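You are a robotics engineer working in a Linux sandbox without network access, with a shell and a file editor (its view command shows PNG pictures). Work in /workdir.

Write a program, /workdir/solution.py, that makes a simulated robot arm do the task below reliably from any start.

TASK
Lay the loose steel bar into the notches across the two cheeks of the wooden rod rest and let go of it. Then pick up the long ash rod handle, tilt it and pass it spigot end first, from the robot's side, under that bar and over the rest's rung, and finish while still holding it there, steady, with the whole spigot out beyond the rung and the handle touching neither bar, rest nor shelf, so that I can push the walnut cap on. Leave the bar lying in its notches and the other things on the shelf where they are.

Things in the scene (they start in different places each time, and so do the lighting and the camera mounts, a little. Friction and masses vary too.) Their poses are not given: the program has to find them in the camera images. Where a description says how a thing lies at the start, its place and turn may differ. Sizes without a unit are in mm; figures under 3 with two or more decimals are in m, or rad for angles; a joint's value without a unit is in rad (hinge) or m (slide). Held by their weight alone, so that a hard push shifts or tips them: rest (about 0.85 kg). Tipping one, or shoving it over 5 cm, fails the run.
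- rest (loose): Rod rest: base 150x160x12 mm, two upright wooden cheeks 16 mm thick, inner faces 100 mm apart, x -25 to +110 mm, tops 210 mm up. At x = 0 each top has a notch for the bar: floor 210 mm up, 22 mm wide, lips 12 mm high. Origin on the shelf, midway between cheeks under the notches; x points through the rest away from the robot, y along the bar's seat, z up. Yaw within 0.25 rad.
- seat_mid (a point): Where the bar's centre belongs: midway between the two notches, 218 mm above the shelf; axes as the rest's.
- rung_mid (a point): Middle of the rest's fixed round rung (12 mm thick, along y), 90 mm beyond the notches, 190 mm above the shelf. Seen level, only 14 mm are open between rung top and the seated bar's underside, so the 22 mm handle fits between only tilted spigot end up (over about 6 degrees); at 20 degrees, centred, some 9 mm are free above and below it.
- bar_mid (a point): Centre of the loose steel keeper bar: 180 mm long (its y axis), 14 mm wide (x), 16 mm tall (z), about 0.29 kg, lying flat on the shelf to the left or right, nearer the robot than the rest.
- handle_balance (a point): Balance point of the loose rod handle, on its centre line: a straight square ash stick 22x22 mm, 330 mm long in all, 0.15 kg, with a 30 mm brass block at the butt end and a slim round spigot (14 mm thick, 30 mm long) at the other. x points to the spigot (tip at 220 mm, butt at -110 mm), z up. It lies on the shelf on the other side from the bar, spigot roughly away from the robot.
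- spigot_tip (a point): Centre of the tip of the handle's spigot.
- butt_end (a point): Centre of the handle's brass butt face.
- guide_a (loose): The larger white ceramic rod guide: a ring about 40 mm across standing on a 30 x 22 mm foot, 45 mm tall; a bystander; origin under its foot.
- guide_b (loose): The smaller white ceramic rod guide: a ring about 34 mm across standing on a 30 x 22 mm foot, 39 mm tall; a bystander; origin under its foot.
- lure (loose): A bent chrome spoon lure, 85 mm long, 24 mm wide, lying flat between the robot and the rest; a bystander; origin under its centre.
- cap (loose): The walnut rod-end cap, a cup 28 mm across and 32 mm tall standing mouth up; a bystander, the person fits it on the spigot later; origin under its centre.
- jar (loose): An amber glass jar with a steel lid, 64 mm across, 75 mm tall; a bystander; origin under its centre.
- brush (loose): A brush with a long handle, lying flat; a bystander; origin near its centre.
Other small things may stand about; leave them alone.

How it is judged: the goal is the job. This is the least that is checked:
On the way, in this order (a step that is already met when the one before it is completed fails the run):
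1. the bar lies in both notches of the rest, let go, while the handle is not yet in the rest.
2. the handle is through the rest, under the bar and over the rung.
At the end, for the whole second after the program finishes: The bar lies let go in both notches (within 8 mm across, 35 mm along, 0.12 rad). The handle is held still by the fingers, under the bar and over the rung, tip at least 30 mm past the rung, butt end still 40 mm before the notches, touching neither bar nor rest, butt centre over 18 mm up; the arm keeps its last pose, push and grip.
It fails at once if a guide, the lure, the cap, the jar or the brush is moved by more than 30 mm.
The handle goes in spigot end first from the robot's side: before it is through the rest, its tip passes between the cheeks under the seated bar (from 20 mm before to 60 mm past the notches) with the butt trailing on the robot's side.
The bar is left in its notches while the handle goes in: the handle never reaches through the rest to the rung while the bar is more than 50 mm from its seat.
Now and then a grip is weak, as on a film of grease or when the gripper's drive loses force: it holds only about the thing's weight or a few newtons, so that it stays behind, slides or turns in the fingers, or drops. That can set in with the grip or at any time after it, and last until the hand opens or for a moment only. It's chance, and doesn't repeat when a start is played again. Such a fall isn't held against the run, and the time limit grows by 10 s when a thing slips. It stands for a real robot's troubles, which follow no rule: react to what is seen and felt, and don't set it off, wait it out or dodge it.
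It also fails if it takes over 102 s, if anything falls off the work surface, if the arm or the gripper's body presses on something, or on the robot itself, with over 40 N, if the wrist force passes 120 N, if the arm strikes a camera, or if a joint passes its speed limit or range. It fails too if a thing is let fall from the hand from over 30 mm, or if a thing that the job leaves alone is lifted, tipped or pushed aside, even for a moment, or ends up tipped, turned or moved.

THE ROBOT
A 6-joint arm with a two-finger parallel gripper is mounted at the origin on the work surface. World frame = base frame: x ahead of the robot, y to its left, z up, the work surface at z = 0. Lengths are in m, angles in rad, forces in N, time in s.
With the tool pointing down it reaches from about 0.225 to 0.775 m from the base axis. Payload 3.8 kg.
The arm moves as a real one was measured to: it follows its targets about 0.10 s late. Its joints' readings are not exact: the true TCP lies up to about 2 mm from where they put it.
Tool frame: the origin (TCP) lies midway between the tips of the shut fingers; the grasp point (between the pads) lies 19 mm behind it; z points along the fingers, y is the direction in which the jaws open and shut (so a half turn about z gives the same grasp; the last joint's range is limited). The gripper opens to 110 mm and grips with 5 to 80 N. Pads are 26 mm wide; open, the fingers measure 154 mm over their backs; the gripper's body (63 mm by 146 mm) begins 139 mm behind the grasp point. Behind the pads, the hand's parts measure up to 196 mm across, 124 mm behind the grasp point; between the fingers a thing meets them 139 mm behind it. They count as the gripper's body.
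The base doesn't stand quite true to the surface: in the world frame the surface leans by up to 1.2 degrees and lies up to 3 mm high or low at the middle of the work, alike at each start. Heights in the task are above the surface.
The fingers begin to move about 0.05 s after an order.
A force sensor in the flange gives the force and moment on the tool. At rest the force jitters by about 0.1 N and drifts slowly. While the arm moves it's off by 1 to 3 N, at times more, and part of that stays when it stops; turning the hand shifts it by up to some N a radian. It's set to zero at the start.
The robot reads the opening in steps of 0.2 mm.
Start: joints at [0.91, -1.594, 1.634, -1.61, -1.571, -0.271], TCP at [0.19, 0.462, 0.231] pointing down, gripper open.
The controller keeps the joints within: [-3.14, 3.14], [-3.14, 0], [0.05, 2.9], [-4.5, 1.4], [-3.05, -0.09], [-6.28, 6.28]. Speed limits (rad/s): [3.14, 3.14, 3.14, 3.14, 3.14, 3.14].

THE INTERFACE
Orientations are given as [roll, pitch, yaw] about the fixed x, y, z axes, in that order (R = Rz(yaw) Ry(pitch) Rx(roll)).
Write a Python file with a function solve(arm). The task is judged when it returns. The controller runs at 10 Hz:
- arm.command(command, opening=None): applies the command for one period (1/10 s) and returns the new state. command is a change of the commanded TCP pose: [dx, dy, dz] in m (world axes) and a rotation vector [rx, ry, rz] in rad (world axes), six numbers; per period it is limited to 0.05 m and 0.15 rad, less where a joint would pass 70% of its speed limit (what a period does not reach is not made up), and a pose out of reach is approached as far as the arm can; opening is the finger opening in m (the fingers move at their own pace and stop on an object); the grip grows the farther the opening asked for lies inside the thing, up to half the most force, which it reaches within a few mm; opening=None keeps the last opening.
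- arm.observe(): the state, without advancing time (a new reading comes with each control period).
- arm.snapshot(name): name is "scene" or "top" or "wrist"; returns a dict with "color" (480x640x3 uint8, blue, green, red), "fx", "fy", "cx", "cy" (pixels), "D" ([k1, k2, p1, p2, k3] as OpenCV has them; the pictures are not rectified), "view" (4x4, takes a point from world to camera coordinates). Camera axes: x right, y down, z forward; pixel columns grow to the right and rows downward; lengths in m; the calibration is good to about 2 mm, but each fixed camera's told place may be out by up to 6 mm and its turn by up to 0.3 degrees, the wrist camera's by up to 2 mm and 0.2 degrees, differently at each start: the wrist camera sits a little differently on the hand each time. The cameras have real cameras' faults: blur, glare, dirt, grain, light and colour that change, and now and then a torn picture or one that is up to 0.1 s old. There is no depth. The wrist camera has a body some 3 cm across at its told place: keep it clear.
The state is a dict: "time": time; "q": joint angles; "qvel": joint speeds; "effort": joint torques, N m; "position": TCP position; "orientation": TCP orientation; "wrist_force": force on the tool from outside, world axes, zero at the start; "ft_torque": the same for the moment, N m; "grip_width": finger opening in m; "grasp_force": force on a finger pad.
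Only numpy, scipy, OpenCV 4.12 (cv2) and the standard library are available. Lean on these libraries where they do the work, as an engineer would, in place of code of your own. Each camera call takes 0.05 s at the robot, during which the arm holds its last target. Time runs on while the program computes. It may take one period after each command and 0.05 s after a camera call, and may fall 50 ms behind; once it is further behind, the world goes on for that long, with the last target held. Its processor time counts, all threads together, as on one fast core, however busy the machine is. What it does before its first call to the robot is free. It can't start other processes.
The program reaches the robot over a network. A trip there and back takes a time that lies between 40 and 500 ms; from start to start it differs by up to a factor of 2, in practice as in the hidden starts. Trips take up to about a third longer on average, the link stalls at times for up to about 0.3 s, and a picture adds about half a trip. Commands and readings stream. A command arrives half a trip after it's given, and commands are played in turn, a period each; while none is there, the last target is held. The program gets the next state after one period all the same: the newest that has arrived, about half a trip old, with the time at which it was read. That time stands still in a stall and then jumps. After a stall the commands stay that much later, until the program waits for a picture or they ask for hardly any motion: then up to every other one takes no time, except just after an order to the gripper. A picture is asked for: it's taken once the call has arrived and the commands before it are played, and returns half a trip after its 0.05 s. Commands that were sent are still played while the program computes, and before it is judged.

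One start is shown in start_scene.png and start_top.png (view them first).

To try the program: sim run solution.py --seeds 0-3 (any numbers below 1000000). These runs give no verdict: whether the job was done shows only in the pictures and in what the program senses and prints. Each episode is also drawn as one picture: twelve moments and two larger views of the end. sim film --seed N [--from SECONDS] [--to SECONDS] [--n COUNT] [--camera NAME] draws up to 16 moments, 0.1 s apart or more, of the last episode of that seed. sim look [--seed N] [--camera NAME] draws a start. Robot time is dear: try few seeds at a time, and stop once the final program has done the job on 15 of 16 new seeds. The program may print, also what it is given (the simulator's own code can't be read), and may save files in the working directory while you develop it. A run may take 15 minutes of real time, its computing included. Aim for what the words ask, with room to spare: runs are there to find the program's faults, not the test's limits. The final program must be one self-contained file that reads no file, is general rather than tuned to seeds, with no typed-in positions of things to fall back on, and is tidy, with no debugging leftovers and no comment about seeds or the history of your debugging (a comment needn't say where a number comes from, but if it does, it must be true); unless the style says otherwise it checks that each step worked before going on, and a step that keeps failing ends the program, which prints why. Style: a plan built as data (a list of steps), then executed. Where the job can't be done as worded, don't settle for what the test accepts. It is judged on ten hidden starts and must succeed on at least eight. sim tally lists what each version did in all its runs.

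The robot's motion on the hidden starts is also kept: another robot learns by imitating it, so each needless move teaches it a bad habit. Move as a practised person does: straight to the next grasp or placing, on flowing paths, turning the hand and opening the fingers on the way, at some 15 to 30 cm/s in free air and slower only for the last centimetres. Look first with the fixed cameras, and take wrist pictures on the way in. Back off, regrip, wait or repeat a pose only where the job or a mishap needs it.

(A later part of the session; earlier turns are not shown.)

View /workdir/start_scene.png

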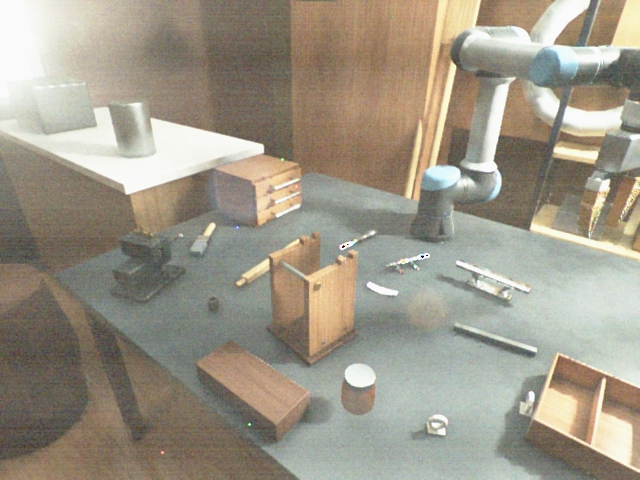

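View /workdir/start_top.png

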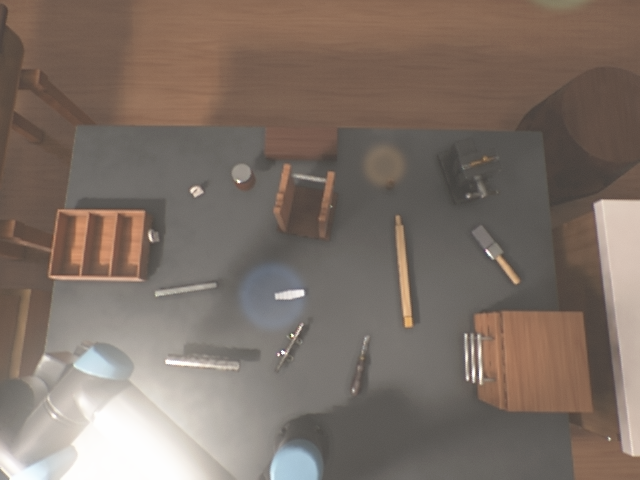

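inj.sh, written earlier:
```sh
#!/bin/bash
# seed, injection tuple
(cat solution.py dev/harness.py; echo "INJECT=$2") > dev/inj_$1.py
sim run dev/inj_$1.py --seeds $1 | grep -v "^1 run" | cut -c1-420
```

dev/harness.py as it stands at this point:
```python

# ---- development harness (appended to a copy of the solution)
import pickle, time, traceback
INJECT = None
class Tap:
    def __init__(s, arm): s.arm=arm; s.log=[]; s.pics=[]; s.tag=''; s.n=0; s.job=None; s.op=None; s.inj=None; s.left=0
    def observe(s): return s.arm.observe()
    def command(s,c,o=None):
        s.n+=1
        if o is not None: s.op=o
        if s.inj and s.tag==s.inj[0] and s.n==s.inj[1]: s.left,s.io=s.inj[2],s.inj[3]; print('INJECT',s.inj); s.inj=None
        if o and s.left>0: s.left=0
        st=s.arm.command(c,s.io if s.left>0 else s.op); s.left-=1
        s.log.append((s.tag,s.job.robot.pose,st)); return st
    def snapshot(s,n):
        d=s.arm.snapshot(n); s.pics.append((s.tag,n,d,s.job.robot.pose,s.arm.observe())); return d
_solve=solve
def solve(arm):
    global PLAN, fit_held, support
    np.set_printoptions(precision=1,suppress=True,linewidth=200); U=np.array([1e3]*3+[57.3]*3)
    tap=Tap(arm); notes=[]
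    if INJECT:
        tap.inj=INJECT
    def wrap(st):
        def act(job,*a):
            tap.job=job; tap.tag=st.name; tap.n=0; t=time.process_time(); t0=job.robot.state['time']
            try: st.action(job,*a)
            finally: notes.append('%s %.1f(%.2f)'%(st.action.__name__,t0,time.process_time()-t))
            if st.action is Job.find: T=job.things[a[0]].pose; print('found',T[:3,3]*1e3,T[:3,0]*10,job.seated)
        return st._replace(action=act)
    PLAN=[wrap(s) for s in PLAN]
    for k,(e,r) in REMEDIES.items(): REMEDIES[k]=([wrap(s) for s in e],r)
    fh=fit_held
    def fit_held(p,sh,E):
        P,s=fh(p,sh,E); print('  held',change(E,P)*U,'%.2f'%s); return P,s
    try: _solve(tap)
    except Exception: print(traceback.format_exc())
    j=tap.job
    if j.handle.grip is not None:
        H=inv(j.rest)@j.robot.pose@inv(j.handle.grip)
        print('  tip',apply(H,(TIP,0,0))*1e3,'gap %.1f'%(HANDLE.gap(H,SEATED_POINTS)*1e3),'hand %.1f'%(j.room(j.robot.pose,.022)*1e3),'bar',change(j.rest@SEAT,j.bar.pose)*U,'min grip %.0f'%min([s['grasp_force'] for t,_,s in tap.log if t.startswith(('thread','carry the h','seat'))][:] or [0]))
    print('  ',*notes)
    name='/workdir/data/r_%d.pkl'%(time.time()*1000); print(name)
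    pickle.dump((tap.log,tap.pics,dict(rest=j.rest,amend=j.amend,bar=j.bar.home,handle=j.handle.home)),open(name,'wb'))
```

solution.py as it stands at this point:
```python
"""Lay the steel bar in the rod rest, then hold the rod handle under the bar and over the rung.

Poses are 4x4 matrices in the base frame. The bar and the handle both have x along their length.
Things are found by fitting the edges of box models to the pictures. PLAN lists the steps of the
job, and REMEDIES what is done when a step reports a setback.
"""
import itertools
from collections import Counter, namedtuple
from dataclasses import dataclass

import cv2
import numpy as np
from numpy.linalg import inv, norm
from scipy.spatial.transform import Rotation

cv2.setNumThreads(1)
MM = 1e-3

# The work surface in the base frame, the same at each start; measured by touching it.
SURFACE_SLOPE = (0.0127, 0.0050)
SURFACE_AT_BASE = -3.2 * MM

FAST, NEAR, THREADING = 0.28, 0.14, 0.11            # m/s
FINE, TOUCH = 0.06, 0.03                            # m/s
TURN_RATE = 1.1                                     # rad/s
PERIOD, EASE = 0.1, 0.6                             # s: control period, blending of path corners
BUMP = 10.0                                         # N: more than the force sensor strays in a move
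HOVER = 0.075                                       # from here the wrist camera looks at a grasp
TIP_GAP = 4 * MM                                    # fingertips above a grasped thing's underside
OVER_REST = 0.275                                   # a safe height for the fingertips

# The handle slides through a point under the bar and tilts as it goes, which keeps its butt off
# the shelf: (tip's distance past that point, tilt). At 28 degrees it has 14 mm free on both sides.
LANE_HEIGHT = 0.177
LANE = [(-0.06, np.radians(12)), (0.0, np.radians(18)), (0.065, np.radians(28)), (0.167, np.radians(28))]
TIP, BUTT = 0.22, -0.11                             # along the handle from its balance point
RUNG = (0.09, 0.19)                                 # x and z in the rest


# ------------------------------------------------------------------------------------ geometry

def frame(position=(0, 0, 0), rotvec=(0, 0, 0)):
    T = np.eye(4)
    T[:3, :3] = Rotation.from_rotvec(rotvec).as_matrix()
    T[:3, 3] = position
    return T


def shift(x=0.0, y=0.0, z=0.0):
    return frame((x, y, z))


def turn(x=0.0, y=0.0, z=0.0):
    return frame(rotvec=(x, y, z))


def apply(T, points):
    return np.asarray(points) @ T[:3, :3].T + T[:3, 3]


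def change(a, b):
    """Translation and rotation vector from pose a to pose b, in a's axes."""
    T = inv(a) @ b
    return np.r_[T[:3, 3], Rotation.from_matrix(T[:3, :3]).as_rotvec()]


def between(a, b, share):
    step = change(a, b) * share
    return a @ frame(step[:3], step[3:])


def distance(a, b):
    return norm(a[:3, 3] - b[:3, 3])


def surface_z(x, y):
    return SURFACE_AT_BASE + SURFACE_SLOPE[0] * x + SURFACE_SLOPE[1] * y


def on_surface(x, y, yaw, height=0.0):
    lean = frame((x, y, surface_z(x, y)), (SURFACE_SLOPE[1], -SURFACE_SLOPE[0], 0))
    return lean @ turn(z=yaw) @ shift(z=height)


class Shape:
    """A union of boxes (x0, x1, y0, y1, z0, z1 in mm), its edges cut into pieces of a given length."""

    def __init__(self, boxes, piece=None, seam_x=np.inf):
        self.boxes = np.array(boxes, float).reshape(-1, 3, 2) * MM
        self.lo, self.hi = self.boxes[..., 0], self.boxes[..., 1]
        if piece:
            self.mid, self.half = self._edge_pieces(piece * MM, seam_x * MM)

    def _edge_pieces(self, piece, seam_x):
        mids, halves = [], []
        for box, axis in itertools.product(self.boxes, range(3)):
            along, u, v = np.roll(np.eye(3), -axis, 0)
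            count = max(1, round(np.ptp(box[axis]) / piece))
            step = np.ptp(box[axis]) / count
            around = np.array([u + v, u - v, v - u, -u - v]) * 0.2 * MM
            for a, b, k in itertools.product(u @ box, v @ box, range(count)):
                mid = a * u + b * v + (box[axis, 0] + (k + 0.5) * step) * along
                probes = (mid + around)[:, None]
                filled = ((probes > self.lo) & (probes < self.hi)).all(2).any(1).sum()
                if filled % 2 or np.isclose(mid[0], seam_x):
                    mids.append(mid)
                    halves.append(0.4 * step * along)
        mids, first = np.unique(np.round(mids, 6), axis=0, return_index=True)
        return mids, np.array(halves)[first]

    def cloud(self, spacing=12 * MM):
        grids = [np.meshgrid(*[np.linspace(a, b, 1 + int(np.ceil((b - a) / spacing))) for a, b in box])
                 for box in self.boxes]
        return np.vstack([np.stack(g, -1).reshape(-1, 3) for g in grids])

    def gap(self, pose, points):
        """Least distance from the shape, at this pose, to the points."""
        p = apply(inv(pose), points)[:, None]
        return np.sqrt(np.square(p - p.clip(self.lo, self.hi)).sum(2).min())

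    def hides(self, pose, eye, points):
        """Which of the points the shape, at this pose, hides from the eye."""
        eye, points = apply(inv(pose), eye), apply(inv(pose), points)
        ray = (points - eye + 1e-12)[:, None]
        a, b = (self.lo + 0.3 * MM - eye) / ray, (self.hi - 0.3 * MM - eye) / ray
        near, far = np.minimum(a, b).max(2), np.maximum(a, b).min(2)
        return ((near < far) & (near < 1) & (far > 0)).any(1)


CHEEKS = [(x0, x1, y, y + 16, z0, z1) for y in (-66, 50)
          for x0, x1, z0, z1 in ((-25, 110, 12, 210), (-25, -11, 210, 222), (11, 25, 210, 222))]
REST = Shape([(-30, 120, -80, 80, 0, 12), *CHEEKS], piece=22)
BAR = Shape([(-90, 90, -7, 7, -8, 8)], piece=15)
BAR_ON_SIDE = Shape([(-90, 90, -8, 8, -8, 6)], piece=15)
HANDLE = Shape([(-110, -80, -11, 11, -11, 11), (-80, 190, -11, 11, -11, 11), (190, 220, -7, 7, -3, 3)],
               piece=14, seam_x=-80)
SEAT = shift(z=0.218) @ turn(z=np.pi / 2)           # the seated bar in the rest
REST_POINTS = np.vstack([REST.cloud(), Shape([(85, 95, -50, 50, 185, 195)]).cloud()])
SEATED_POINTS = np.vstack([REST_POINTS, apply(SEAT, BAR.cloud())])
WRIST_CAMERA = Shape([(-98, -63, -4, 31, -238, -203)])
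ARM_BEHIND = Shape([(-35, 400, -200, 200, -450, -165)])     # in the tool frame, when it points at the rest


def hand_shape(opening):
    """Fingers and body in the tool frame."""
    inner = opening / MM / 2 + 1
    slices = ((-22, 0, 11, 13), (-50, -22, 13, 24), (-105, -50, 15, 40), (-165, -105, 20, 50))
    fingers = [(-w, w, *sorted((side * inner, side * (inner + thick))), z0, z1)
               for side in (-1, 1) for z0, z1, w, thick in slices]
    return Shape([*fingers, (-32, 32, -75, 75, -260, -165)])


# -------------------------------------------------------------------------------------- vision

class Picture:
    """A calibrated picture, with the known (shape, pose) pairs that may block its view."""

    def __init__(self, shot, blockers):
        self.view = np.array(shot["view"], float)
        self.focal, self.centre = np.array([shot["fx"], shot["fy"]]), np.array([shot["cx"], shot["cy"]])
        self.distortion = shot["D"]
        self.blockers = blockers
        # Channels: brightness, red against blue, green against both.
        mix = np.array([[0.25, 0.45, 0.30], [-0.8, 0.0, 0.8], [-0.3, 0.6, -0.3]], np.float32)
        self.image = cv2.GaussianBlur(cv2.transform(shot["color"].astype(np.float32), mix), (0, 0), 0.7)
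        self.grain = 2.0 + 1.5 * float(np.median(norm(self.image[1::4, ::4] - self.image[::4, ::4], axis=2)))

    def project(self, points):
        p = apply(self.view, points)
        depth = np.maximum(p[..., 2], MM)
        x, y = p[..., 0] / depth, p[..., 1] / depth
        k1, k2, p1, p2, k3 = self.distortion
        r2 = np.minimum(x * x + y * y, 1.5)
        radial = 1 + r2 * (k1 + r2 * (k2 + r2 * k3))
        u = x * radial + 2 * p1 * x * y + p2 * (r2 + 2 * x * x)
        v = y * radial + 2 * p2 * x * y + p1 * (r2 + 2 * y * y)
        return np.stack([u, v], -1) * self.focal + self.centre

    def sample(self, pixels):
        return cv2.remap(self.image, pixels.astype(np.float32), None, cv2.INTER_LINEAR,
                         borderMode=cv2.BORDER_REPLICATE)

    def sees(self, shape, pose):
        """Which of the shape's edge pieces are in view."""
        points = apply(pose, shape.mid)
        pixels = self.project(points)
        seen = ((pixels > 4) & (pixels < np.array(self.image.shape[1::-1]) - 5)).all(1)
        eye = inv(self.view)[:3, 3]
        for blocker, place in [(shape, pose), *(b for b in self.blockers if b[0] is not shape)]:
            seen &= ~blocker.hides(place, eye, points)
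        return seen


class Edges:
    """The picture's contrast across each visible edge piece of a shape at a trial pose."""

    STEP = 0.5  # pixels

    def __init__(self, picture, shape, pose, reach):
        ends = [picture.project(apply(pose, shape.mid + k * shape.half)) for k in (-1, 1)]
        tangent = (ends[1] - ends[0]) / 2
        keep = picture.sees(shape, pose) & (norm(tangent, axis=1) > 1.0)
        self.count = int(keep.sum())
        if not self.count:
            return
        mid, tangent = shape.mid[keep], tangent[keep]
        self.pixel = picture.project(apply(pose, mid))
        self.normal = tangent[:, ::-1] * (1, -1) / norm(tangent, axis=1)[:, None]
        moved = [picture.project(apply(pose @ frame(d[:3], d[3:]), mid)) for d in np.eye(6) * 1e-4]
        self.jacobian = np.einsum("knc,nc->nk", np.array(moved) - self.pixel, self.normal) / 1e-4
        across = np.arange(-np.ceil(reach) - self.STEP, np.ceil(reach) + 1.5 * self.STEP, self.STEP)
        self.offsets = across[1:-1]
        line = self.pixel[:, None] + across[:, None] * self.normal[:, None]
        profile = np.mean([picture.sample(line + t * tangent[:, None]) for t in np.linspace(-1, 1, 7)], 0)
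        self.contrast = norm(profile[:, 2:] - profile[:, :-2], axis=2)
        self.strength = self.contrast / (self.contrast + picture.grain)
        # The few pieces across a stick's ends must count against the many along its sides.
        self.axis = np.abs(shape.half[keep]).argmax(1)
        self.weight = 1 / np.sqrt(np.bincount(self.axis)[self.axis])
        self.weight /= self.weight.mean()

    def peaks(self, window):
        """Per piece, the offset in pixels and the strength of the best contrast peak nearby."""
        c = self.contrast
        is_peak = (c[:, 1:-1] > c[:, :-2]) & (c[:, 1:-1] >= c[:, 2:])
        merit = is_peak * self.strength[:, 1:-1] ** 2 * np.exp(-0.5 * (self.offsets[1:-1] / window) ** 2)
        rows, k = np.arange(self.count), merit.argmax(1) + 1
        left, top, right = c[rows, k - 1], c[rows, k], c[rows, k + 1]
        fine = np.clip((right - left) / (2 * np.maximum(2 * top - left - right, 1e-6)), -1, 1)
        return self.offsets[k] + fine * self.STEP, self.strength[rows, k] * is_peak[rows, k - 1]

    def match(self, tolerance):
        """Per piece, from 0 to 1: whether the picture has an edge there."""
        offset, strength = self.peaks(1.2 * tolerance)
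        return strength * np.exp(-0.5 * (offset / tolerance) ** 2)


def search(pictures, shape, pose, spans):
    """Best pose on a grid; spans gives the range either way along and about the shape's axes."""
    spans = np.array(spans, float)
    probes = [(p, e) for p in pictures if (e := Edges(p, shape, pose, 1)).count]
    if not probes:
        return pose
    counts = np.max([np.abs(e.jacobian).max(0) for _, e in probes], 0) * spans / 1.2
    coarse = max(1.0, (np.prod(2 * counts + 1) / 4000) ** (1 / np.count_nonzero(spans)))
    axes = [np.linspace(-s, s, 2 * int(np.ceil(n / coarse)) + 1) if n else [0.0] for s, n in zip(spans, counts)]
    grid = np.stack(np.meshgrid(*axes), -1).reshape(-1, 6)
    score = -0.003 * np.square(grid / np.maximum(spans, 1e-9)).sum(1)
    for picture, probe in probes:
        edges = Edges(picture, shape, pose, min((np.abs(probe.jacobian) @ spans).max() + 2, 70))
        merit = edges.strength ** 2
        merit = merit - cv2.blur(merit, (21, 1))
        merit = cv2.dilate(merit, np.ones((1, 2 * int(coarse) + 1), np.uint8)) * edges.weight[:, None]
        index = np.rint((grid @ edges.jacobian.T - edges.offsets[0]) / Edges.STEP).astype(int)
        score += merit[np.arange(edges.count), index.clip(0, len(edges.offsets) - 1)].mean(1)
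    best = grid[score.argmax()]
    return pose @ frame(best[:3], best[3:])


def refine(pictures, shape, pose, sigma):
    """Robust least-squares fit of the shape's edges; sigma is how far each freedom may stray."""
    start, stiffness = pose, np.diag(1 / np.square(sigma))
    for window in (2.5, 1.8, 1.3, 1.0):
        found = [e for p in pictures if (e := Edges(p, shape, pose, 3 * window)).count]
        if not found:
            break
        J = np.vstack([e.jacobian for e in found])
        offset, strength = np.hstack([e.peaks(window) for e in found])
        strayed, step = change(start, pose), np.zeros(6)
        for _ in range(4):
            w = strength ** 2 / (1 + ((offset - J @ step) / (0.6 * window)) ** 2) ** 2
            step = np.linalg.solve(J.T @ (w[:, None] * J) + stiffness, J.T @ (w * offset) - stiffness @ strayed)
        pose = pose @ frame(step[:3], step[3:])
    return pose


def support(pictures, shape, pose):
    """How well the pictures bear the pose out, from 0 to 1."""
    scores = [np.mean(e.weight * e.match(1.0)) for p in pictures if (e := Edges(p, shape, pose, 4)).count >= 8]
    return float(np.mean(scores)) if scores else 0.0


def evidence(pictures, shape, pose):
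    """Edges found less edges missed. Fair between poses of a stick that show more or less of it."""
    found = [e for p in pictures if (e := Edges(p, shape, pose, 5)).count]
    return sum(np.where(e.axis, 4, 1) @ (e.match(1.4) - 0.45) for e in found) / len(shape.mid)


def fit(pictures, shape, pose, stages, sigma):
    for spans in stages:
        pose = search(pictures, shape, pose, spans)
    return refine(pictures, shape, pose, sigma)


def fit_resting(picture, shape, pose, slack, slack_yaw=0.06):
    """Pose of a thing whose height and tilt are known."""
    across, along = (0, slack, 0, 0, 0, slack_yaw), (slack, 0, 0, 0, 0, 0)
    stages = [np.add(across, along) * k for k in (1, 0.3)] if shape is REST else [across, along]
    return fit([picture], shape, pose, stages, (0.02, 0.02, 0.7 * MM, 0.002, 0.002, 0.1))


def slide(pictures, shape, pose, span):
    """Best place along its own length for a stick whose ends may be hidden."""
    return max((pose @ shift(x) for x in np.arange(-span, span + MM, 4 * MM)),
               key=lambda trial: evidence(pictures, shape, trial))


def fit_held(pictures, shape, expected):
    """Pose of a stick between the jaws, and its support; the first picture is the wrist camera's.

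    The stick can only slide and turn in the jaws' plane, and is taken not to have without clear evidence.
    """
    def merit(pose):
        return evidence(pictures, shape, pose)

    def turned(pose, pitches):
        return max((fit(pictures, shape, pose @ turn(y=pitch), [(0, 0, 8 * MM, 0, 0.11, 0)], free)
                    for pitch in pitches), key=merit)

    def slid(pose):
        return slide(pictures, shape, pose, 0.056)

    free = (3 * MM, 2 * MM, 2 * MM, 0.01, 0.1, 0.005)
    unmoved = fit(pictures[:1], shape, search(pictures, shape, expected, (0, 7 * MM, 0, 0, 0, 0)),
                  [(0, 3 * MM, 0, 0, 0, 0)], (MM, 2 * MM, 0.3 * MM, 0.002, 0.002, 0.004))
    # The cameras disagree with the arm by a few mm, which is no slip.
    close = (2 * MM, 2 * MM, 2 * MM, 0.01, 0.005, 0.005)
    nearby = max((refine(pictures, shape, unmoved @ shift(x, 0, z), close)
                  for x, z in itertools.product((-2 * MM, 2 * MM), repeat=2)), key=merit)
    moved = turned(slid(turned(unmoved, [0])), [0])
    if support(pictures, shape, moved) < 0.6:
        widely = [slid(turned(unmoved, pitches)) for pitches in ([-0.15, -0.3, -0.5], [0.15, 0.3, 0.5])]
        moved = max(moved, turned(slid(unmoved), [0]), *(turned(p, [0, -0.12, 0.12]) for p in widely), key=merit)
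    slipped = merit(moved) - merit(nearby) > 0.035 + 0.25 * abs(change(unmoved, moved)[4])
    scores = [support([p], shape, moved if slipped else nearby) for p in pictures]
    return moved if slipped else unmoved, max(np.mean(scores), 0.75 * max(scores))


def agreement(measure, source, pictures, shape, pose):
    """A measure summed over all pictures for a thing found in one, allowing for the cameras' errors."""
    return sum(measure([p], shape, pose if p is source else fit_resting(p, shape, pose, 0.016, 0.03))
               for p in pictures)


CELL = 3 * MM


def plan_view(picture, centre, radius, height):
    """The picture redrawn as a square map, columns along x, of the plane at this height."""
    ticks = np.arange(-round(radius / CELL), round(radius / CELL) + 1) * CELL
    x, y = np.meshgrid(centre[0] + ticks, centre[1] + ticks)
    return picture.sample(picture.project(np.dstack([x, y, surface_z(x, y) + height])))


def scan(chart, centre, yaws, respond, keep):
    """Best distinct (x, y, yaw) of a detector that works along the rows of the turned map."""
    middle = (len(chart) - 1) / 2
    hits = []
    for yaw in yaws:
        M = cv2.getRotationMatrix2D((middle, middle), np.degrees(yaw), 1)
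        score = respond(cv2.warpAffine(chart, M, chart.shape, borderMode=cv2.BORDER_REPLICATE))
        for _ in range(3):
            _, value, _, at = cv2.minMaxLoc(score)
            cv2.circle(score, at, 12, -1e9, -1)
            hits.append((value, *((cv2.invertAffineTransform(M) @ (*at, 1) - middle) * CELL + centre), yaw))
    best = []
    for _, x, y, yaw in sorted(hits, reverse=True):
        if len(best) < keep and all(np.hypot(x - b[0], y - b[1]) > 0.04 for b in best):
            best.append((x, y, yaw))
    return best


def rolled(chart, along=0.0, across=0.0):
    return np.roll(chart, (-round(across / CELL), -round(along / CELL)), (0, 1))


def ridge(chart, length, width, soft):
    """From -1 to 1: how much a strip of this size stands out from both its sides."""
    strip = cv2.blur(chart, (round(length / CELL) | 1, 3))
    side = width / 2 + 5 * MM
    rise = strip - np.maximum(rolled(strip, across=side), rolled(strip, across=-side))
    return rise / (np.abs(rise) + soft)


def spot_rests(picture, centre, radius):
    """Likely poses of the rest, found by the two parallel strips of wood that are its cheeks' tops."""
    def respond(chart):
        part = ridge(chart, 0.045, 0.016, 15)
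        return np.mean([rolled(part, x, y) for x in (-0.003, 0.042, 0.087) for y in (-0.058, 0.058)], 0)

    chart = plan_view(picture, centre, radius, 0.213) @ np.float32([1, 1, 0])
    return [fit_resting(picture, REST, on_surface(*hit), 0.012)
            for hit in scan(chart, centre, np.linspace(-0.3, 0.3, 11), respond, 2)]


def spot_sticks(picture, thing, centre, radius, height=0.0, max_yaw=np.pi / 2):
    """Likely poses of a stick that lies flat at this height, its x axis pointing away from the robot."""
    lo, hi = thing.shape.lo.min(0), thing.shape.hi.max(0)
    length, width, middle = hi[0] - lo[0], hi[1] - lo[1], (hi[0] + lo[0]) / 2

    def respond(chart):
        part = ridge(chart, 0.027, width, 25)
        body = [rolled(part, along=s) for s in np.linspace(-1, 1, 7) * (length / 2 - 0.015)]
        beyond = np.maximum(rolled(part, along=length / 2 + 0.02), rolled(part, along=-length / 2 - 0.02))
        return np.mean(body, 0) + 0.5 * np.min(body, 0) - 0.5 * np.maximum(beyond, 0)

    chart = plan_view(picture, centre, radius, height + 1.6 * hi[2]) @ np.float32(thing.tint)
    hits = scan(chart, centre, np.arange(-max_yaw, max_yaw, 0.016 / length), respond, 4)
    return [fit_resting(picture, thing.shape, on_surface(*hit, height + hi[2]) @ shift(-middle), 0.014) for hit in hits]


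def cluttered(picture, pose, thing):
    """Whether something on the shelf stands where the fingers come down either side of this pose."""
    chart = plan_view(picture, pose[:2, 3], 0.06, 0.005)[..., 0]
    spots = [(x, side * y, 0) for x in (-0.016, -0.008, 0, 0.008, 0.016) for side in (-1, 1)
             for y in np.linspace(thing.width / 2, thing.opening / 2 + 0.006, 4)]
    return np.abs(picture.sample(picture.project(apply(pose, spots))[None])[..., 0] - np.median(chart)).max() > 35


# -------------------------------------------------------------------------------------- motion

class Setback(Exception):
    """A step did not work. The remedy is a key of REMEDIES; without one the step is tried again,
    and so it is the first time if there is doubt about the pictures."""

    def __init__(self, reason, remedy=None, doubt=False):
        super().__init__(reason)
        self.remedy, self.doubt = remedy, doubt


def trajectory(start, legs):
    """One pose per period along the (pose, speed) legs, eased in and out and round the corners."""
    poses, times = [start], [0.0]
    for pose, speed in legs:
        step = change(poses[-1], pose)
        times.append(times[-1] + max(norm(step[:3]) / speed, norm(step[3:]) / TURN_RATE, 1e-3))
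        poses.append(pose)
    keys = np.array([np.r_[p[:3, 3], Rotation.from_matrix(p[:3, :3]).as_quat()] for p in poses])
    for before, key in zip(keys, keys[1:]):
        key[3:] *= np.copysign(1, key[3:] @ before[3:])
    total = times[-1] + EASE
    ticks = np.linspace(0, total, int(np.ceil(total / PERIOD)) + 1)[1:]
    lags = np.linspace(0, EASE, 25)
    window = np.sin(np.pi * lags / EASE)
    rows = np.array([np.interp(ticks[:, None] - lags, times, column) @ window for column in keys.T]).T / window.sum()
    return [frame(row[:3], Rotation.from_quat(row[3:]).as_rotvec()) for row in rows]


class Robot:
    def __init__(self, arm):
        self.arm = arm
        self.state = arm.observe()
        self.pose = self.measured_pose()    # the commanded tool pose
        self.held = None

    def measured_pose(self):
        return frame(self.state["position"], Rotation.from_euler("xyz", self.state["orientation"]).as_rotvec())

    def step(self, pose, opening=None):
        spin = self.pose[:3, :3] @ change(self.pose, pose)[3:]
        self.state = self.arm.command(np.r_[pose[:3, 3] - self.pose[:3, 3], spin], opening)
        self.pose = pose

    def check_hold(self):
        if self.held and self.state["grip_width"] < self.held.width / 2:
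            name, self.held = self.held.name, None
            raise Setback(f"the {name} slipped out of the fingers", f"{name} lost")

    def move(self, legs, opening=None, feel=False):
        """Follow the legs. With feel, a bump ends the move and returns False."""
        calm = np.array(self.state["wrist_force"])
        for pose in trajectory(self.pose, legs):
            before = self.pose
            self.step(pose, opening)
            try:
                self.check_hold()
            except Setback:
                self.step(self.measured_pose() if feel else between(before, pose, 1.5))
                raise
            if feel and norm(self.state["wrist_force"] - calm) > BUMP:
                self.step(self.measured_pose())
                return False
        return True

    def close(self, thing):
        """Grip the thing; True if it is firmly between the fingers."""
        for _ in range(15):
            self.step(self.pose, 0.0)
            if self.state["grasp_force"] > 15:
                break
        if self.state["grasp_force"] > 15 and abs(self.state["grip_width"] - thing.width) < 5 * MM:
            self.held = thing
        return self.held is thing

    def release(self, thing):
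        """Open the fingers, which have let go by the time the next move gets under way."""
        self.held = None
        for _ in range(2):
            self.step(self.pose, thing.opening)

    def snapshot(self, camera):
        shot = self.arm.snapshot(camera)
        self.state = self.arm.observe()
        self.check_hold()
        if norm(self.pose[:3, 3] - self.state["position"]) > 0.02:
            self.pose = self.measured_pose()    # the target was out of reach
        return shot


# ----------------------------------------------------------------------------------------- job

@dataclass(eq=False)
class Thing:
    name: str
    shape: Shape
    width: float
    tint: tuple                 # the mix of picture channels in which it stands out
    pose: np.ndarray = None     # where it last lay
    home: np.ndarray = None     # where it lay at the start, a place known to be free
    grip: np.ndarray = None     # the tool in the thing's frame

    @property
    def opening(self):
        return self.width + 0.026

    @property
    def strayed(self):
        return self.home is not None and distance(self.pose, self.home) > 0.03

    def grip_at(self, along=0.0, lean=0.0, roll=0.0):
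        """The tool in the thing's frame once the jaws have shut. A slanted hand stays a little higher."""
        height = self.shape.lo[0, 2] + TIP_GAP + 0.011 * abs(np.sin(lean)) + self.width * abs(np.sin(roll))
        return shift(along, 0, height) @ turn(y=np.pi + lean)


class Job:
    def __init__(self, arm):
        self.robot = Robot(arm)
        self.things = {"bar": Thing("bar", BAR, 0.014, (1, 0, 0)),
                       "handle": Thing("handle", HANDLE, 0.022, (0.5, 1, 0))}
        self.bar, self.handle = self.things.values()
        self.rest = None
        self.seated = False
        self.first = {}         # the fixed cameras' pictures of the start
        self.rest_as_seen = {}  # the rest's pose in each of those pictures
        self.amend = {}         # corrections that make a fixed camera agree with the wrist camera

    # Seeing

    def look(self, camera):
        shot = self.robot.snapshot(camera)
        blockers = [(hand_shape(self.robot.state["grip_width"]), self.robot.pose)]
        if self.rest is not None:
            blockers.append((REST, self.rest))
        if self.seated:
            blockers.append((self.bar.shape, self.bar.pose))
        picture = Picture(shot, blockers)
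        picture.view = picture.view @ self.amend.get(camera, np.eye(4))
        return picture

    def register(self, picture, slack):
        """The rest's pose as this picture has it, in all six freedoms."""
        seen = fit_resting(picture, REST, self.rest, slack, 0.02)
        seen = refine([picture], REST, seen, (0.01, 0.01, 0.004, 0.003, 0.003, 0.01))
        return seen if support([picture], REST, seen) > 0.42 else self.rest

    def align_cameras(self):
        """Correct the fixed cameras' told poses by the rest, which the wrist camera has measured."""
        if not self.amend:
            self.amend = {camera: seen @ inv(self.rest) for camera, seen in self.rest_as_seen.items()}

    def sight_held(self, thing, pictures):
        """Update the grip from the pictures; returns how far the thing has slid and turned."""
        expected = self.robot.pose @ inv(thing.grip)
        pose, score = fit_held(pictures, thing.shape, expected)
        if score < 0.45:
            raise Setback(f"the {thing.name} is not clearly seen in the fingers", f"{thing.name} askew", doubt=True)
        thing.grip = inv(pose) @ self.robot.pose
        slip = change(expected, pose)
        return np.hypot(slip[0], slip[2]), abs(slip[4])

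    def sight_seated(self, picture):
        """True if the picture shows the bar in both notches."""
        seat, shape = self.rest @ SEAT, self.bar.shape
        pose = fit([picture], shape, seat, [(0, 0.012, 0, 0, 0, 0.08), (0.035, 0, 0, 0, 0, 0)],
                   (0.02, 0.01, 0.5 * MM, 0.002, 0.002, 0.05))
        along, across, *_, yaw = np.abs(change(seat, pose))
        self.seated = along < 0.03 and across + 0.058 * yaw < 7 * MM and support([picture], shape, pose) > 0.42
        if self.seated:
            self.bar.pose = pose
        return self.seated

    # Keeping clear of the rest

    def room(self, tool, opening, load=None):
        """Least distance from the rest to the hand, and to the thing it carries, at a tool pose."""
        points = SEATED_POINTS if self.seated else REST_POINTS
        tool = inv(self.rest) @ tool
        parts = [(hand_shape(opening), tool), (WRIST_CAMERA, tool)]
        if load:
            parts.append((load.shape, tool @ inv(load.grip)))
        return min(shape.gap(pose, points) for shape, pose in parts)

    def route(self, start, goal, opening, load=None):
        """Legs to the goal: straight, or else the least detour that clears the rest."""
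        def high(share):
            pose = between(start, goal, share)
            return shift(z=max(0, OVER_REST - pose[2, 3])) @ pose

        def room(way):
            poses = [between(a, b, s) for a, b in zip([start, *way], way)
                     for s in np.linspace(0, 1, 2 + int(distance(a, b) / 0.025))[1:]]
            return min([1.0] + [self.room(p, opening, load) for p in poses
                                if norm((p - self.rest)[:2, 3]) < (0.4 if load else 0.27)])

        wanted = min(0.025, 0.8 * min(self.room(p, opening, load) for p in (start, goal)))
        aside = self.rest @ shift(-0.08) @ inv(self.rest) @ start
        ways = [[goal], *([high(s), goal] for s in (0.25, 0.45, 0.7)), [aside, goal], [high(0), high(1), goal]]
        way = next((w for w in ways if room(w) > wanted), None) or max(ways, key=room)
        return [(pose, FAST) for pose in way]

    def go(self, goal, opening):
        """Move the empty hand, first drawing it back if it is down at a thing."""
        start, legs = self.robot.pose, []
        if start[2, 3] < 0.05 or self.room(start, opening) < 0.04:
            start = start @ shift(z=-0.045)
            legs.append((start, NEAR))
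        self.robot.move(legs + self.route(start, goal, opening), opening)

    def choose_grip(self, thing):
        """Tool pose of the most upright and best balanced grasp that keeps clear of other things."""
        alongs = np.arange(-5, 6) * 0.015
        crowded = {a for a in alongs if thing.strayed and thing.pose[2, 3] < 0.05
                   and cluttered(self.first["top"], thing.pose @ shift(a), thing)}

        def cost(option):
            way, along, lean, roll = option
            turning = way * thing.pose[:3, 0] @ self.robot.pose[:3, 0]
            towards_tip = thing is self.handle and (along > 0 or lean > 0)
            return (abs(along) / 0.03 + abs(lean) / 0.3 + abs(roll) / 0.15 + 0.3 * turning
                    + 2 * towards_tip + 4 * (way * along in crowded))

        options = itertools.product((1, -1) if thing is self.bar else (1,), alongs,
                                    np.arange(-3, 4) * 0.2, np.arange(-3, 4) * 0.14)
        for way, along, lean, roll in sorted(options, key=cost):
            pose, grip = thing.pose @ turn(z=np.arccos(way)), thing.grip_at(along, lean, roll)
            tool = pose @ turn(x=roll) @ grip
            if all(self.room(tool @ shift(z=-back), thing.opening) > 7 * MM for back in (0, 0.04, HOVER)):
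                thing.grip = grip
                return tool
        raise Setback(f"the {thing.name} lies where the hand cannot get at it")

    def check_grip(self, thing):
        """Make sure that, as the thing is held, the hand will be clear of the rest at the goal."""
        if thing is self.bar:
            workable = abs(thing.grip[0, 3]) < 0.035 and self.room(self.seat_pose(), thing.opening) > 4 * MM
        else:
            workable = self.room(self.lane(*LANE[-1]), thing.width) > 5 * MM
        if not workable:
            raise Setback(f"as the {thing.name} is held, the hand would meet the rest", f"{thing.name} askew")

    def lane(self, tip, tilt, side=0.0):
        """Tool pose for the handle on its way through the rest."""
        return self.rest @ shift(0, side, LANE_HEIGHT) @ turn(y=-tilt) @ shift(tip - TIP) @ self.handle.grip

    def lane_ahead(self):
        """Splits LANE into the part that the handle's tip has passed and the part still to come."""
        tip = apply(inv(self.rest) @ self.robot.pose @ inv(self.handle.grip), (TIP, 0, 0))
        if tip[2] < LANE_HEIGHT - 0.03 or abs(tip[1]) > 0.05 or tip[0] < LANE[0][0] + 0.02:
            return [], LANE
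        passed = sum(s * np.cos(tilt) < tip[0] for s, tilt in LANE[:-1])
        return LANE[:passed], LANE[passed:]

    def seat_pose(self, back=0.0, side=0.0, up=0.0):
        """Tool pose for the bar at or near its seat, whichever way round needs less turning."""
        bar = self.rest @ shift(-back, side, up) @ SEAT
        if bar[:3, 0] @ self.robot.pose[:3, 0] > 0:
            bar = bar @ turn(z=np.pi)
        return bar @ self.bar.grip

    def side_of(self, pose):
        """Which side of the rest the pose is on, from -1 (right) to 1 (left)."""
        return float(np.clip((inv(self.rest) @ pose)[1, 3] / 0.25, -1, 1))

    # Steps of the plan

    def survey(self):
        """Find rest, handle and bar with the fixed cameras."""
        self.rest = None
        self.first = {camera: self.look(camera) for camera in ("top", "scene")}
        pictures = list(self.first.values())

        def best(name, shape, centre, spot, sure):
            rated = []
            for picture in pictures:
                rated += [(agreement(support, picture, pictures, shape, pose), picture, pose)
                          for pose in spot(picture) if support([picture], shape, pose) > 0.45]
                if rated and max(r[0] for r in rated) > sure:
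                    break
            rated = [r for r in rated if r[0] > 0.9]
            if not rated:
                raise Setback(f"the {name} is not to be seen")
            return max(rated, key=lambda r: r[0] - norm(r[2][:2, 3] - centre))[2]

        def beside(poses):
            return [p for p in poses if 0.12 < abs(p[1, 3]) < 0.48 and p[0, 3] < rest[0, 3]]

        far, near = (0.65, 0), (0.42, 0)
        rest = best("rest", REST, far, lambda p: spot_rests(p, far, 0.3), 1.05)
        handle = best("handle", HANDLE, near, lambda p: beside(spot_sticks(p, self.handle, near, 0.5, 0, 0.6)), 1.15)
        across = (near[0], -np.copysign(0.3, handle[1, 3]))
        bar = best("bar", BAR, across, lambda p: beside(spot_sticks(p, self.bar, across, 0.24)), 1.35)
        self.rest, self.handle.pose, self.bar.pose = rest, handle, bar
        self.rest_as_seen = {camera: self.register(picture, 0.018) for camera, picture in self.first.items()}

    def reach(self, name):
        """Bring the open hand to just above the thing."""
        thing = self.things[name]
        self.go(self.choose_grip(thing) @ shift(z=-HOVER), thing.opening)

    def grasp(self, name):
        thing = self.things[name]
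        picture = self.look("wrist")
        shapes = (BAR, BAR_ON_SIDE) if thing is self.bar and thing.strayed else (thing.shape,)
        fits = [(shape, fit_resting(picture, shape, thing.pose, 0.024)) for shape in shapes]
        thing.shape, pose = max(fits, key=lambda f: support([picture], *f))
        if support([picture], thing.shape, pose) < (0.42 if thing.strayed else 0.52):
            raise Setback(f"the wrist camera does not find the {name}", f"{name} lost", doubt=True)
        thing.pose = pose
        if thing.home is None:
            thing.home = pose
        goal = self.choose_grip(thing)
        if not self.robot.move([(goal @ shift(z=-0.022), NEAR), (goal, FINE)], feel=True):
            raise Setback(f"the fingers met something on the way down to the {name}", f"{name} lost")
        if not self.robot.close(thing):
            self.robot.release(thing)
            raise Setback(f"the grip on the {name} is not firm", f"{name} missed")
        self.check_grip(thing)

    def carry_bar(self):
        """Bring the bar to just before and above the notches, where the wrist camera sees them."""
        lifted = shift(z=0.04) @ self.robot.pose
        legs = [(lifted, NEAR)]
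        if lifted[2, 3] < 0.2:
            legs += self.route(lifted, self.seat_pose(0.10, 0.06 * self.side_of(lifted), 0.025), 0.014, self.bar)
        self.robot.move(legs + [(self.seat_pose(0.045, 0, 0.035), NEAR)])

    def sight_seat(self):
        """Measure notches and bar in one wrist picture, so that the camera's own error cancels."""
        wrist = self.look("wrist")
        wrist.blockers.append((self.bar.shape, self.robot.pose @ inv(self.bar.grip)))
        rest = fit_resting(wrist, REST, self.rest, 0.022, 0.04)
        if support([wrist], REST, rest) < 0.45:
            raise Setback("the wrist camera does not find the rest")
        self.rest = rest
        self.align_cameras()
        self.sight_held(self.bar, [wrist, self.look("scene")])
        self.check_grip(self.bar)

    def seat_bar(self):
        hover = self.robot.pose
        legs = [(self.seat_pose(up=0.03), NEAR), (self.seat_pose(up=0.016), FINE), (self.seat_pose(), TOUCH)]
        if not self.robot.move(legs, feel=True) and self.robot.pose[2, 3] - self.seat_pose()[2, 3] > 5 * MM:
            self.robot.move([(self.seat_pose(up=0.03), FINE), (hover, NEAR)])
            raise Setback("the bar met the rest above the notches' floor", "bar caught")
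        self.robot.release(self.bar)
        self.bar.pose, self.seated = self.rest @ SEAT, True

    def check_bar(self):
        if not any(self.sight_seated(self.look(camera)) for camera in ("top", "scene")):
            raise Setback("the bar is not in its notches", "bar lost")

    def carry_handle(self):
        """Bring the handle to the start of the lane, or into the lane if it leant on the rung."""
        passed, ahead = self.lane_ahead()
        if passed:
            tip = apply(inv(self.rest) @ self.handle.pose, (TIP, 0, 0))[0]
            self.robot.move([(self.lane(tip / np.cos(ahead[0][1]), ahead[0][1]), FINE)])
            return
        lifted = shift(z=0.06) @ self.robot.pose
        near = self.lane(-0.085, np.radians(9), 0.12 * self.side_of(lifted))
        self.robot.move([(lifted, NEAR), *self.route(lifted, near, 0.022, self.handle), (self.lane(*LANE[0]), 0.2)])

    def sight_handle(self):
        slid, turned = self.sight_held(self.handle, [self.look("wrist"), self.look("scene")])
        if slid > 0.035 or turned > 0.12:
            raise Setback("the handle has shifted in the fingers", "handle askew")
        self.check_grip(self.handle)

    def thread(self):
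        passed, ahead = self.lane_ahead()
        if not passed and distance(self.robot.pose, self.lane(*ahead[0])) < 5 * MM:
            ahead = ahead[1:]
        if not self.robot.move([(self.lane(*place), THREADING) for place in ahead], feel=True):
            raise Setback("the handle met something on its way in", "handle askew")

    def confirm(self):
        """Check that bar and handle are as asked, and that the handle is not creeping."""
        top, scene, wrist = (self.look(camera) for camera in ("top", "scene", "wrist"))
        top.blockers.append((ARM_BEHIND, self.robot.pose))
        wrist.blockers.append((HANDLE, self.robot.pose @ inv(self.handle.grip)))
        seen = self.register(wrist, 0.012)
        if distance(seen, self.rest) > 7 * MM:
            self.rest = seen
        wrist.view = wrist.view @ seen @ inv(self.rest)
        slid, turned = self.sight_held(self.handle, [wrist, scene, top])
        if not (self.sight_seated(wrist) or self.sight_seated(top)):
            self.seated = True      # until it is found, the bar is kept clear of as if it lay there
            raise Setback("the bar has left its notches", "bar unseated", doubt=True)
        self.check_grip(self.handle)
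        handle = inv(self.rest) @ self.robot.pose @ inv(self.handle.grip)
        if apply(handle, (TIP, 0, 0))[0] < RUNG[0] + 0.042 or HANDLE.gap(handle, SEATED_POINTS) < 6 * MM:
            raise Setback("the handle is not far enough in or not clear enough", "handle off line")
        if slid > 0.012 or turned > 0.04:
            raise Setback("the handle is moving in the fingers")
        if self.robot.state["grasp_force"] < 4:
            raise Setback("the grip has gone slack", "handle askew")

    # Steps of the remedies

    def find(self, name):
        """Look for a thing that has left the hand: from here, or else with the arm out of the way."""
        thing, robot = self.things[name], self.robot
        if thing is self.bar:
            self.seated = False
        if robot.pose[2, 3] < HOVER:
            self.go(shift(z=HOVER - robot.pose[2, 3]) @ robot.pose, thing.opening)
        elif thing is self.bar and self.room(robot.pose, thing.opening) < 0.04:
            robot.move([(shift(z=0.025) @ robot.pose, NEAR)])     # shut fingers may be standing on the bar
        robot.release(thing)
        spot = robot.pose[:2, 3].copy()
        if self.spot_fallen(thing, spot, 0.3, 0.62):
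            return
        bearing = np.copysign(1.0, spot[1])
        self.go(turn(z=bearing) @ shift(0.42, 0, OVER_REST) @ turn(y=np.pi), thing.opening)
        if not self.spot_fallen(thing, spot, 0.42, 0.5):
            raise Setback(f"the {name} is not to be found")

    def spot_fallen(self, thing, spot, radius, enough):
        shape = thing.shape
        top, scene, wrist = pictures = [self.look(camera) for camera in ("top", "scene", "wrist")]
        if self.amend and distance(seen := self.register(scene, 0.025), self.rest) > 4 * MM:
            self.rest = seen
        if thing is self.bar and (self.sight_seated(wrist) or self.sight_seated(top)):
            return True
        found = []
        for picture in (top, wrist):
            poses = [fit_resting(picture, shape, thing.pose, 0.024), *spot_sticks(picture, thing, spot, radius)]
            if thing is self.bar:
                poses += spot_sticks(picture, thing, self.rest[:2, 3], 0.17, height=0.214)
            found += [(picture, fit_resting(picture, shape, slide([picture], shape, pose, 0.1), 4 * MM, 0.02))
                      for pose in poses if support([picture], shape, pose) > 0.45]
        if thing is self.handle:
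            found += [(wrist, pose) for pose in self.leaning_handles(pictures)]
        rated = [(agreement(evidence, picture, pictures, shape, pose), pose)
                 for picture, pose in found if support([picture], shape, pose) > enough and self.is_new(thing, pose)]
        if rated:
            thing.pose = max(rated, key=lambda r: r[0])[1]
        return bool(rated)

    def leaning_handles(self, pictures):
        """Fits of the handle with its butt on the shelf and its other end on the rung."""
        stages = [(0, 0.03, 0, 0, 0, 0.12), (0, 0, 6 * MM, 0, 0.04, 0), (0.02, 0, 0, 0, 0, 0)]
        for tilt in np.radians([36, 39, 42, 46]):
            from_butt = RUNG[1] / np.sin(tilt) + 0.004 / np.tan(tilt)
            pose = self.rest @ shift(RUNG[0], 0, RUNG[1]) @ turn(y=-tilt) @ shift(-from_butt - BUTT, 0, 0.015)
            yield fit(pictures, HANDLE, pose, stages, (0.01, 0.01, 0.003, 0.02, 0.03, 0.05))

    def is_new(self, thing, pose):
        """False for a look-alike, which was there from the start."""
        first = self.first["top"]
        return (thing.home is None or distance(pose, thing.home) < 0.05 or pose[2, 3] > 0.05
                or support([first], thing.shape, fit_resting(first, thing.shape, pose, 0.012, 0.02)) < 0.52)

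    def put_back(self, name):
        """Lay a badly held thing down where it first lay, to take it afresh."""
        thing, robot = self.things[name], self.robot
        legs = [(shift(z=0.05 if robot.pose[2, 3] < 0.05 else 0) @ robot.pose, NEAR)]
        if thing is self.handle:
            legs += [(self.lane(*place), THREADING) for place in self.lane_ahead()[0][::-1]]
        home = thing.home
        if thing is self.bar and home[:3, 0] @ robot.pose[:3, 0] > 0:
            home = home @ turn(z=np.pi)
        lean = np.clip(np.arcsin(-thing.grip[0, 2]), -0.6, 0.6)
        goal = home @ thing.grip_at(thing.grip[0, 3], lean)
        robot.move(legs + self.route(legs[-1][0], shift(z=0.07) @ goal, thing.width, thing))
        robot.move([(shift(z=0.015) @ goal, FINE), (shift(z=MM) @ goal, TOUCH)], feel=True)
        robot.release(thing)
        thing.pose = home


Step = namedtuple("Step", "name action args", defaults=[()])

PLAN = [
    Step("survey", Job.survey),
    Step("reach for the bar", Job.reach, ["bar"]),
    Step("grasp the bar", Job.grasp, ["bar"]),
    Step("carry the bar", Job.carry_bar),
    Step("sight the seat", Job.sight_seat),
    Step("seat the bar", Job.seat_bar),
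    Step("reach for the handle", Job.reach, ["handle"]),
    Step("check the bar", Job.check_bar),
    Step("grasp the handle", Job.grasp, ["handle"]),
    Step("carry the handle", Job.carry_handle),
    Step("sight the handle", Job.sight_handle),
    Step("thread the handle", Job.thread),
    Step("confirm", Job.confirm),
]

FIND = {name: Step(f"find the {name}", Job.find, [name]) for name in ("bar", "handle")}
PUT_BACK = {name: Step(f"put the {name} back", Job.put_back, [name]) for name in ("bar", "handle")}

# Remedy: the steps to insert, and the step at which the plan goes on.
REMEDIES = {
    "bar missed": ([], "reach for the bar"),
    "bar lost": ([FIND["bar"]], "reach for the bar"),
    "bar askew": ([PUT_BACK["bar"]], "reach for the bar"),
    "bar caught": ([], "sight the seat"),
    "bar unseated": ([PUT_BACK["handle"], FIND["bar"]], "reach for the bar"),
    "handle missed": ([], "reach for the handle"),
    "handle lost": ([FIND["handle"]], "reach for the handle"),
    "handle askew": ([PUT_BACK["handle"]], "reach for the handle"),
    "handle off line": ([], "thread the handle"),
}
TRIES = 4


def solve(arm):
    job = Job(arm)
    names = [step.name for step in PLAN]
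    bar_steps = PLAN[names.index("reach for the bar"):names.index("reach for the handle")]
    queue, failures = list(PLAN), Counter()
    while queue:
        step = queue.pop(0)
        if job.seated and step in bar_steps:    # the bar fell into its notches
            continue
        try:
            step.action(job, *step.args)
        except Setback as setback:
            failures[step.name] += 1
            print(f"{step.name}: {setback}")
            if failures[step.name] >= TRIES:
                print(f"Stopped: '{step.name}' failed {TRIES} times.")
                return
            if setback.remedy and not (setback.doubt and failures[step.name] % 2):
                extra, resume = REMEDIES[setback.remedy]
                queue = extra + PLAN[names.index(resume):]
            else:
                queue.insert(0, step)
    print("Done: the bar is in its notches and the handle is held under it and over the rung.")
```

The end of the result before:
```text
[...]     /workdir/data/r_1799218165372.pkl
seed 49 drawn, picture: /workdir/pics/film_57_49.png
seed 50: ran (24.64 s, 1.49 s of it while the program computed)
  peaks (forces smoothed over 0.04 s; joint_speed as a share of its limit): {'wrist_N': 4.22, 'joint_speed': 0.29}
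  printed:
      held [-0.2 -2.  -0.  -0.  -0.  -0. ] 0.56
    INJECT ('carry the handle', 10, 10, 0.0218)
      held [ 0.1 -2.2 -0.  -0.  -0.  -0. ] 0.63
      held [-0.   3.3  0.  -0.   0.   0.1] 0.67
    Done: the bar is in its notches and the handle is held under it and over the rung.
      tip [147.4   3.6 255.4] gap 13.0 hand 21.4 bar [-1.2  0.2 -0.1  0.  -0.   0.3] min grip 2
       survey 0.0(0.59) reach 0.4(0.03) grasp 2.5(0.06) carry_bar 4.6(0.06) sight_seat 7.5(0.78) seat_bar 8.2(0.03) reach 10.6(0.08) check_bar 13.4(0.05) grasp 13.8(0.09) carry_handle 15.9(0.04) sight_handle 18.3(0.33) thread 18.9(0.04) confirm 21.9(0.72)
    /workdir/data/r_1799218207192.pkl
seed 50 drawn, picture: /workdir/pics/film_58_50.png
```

```bash
cd /workdir; python3 - <<'E'
s=open('solution.py').read()
def rep(a,b,new):
    global s
    i=s.index(a); j=s.index(b,i); s=s[:i]+new+s[j:]
def sub(a,b):
    global s
    assert s.count(a)==1,a
    s=s.replace(a,b)
sub('''    slipped = merit(moved) - merit(nearby) > 0.035 + 0.25 * abs(change(unmoved, moved)[4])
''','''    *_, sunk, _, pitched, _ = np.abs(change(unmoved, moved))
    slipped = merit(moved) - merit(nearby) > 0.04 + 0.25 * pitched + 5 * sunk
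''')
rep('    def check_hold','    def close(','''    def back_off(self):
        """Take back the part of a move that the arm had not yet made when it last reported."""
        actual = self.measured_pose()
        self.step(between(self.pose, actual, min(1, 0.012 / max(distance(self.pose, actual), MM))))

    def check_hold(self):
        if self.held and self.state["grip_width"] < self.held.width / 2:
            thing, self.held = self.held, None
            if thing.pose[2, 3] < 0.05 and distance(self.measured_pose(), thing.pose) < 0.05:
                raise Setback(f"the {thing.name} stayed behind", f"{thing.name} missed")
            raise Setback(f"the {thing.name} slipped out of the fingers", f"{thing.name} lost")

    def move(self, legs, opening=None, feel=False):
        """Follow the legs. With feel, a bump ends the move and returns False."""
        calm = np.array(self.state["wrist_force"])
        for pose in trajectory(self.pose, legs):
            before = self.pose
            self.step(pose, opening)
            try:
                self.check_hold()
            except Setback:
                if feel:
                    self.back_off()
                else:
                    self.step(between(before, pose, 1.5))   # slow down before stopping
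                raise
            if feel and norm(self.state["wrist_force"] - calm) > BUMP:
                self.back_off()
                return False
        return True

''')
sub('''        if norm(self.pose[:3, 3] - self.state["position"]) > 0.02:''','''        if distance(self.pose, self.measured_pose()) > 0.015 and norm(self.state["qvel"]) < 0.03:''')
sub('''raise Setback("the bar is not in its notches", "bar lost")''','''raise Setback("the bar is not in its notches", "bar lost", doubt=True)''')
open('solution.py','w').write(s)
s=open('dev/harness.py').read()
s=s.replace("            try: st.action(job,*a)\n","""            try:
                st.action(job,*a)
                if tap.inj and tap.inj[0]==st.name and isinstance(tap.inj[1],str): r=tap.inj[1]; tap.inj=None; raise Setback('INJECTED',r)
""")
open('dev/harness.py','w').write(s)
E
python3 - <<'E'
import sys,pickle,glob; sys.path.insert(0,'.')
from solution import *
o=[]
for f in sorted(glob.glob('data/r_*')):
    log,p,i=pickle.load(open(f,'rb'))
    for t,n,d,T,s in p:
        if t=='check the bar':
            pic=Picture(d,[(hand_shape(.048),T),(REST,i['rest'])]); pic.view=pic.view@i['amend'][n]; seat=i['rest']@SEAT
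            P=fit([pic],BAR,seat,[(0, 0.012, 0, 0, 0, 0.08), (0.035, 0, 0, 0, 0, 0)],(0.02, 0.01, 0.5 * MM, 0.002, 0.002, 0.05)); c=abs(change(seat,P)); o.append('%s %.2f %.1f'%(n[0],support([pic],BAR,P),(c[1]+.058*c[5])*1e3))
print(o)
E
dev/inj.sh 51 "('confirm','handle askew')"; dev/inj.sh 52 "('sight the seat','bar askew')"; dev/inj.sh 53 "('carry the handle',2,6,.026)"
```

```text
['t 0.76 0.7', 't 0.76 0.8', 't 0.73 0.2', 't 0.66 1.2', 't 0.76 0.6', 't 0.74 0.7', 't 0.76 1.0', 't 0.75 2.4', 't 0.75 0.5', 't 0.77 0.4', 't 0.74 1.3', 't 0.75 1.3', 't 0.75 0.9', 't 0.69 0.9', 't 0.75 5.2', 't 0.75 5.5', 't 0.74 0.1', 't 0.73 0.1', 't 0.74 0.8', 't 0.75 1.1', 't 0.75 1.1', 't 0.73 5.3', 's 0.61 4.4', 't 0.76 1.4', 't 0.71 2.3', 't 0.76 3.2', 't 0.75 0.3', 't 0.75 0.3', 't 0.73 1.4']
seed 51: ran (47.53 s, 3.23 s of it while the program computed)
  peaks (forces smoothed over 0.04 s; joint_speed as a share of its limit): {'wrist_N': 3.19, 'joint_speed': 0.24}
  printed:
      held [ 0.   0.7 -0.  -0.  -0.  -0.1] 0.55
      held [-0.1 -0.7 -0.  -0.   0.   0. ] 0.62
      held [-0.   3.8 -0.  -0.  -0.  -0.1] 0.66
    confirm: INJECTED
      held [-0.  -0.8 -0.  -0.   0.  -0. ] 0.62
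      held [ 0.   3.8 -0.  -0.   0.  -0.1] 0.67
    Done: the bar is in its notches and the handle is held under it and over the rung.
      tip [147.5   3.6 255.4] gap 13.0 hand 22.1 bar [-2.2 -0.3 -0.1 -0.  -0.   0.1] min grip 40
       survey 0.0(1.00) reach 1.0(0.04) grasp 3.3(0.08) carry_bar 6.0(0.05) sight_seat 8.5(0.86) seat_bar 9.7(0.03) reach 12.2(0.08) check_bar 14.9(0.03) grasp 15.4(0.09) carry_handle 17.8(0.05) sight_handle 20.2(1.22) thread 21.2(0.05) confirm 24.8(1.01) put_back 26.3(0.10) reach 33.3(0.03) check_bar 34.3(0.04) grasp 34.9(0.07) carry_handle 37.4(0.05) sight_handle 39.9(0.98) thread 40.9(0.04) confirm 44.2(0.50)
    /workdir/data/r_1799218347553.pkl
seed 51 drawn, picture: /workdir/pics/film_59_51.png
seed 52: ran (36.25 s, 1.49 s of it while the program computed)
  peaks (forces smoothed over 0.04 s; joint_speed as a share of its limit): {'wrist_N': 3.4, 'joint_speed': 0.36}
  printed:
      held [-0.1  0.9 -0.  -0.  -0.  -0. ] 0.70
    sight the seat: INJECTED
      held [-0.  -0.1 -0.  -0.  -0.  -0. ] 0.67
      held [ 0.  -1.3 -0.  -0.   0.   0. ] 0.72
      held [-0.1  1.2  0.  -0.   0.   0. ] 0.74
    Done: the bar is in its notches and the handle is held under it and over the rung.
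      tip [147.4   1.3 255.4] gap 13.0 hand 21.8 bar [-0.2  0.1 -0.2 -0.  -0.   0.2] min grip 40
       survey 0.0(1.41) reach 0.7(0.04) grasp 3.0(0.06) carry_bar 5.4(0.06) sight_seat 8.1(0.30) put_back 8.8(0.08) reach 13.1(0.03) grasp 14.2(0.08) carry_bar 16.4(0.07) sight_seat 19.1(0.34) seat_bar 19.8(0.03) reach 21.9(0.08) check_bar 24.7(0.03) grasp 25.2(0.08) carry_handle 27.4(0.05) sight_handle 29.8(0.32) thread 30.6(0.05) confirm 33.5(0.82)
    /workdir/data/r_1799218412545.pkl
seed 52 drawn, picture: /workdir/pics/film_60_52.png
seed 53: ran (35.89 s, 3.39 s of it while the program computed)
  peaks (forces smoothed over 0.04 s; joint_speed as a share of its limit): {'wrist_N': 3.96, 'joint_speed': 0.43}
  printed:
      held [-0.1 -0.7 -0.  -0.   0.  -0. ] 0.64
    INJECT ('carry the handle', 2, 6, 0.026)
    carry the handle: the handle slipped out of the fingers
    found [426.6 280.5  14.5] [ 9.9 -1.7  0.1] True
      held [ 0.   0.7  0.  -0.  -0.  -0.1] 0.68
      held [-0.1  1.1  0.   0.   0.   0.2] 0.67
    Done: the bar is in its notches and the handle is held under it and over the rung.
      tip [147.4   1.9 255.4] gap 13.0 hand 22.2 bar [-0.2  0.9  0.  -0.  -0.   0.4] min grip 0
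       survey 0.0(1.67) reach 0.7(0.06) grasp 5.1(0.06) carry_bar 7.4(0.06) sight_seat 10.2(0.38) seat_bar 11.0(0.03) reach 13.1(0.10) check_bar 15.9(0.03) grasp 16.4(0.07) carry_handle 18.7(0.03) find 19.9(2.02) reach 21.4(0.03) check_bar 23.6(0.03) grasp 24.0(0.09) carry_handle 26.3(0.06) sight_handle 28.7(0.40) thread 29.5(0.04) confirm 32.5(1.02)
    /workdir/data/r_1799218480967.pkl
seed 53 drawn, picture: /workdir/pics/film_61_53.png
```

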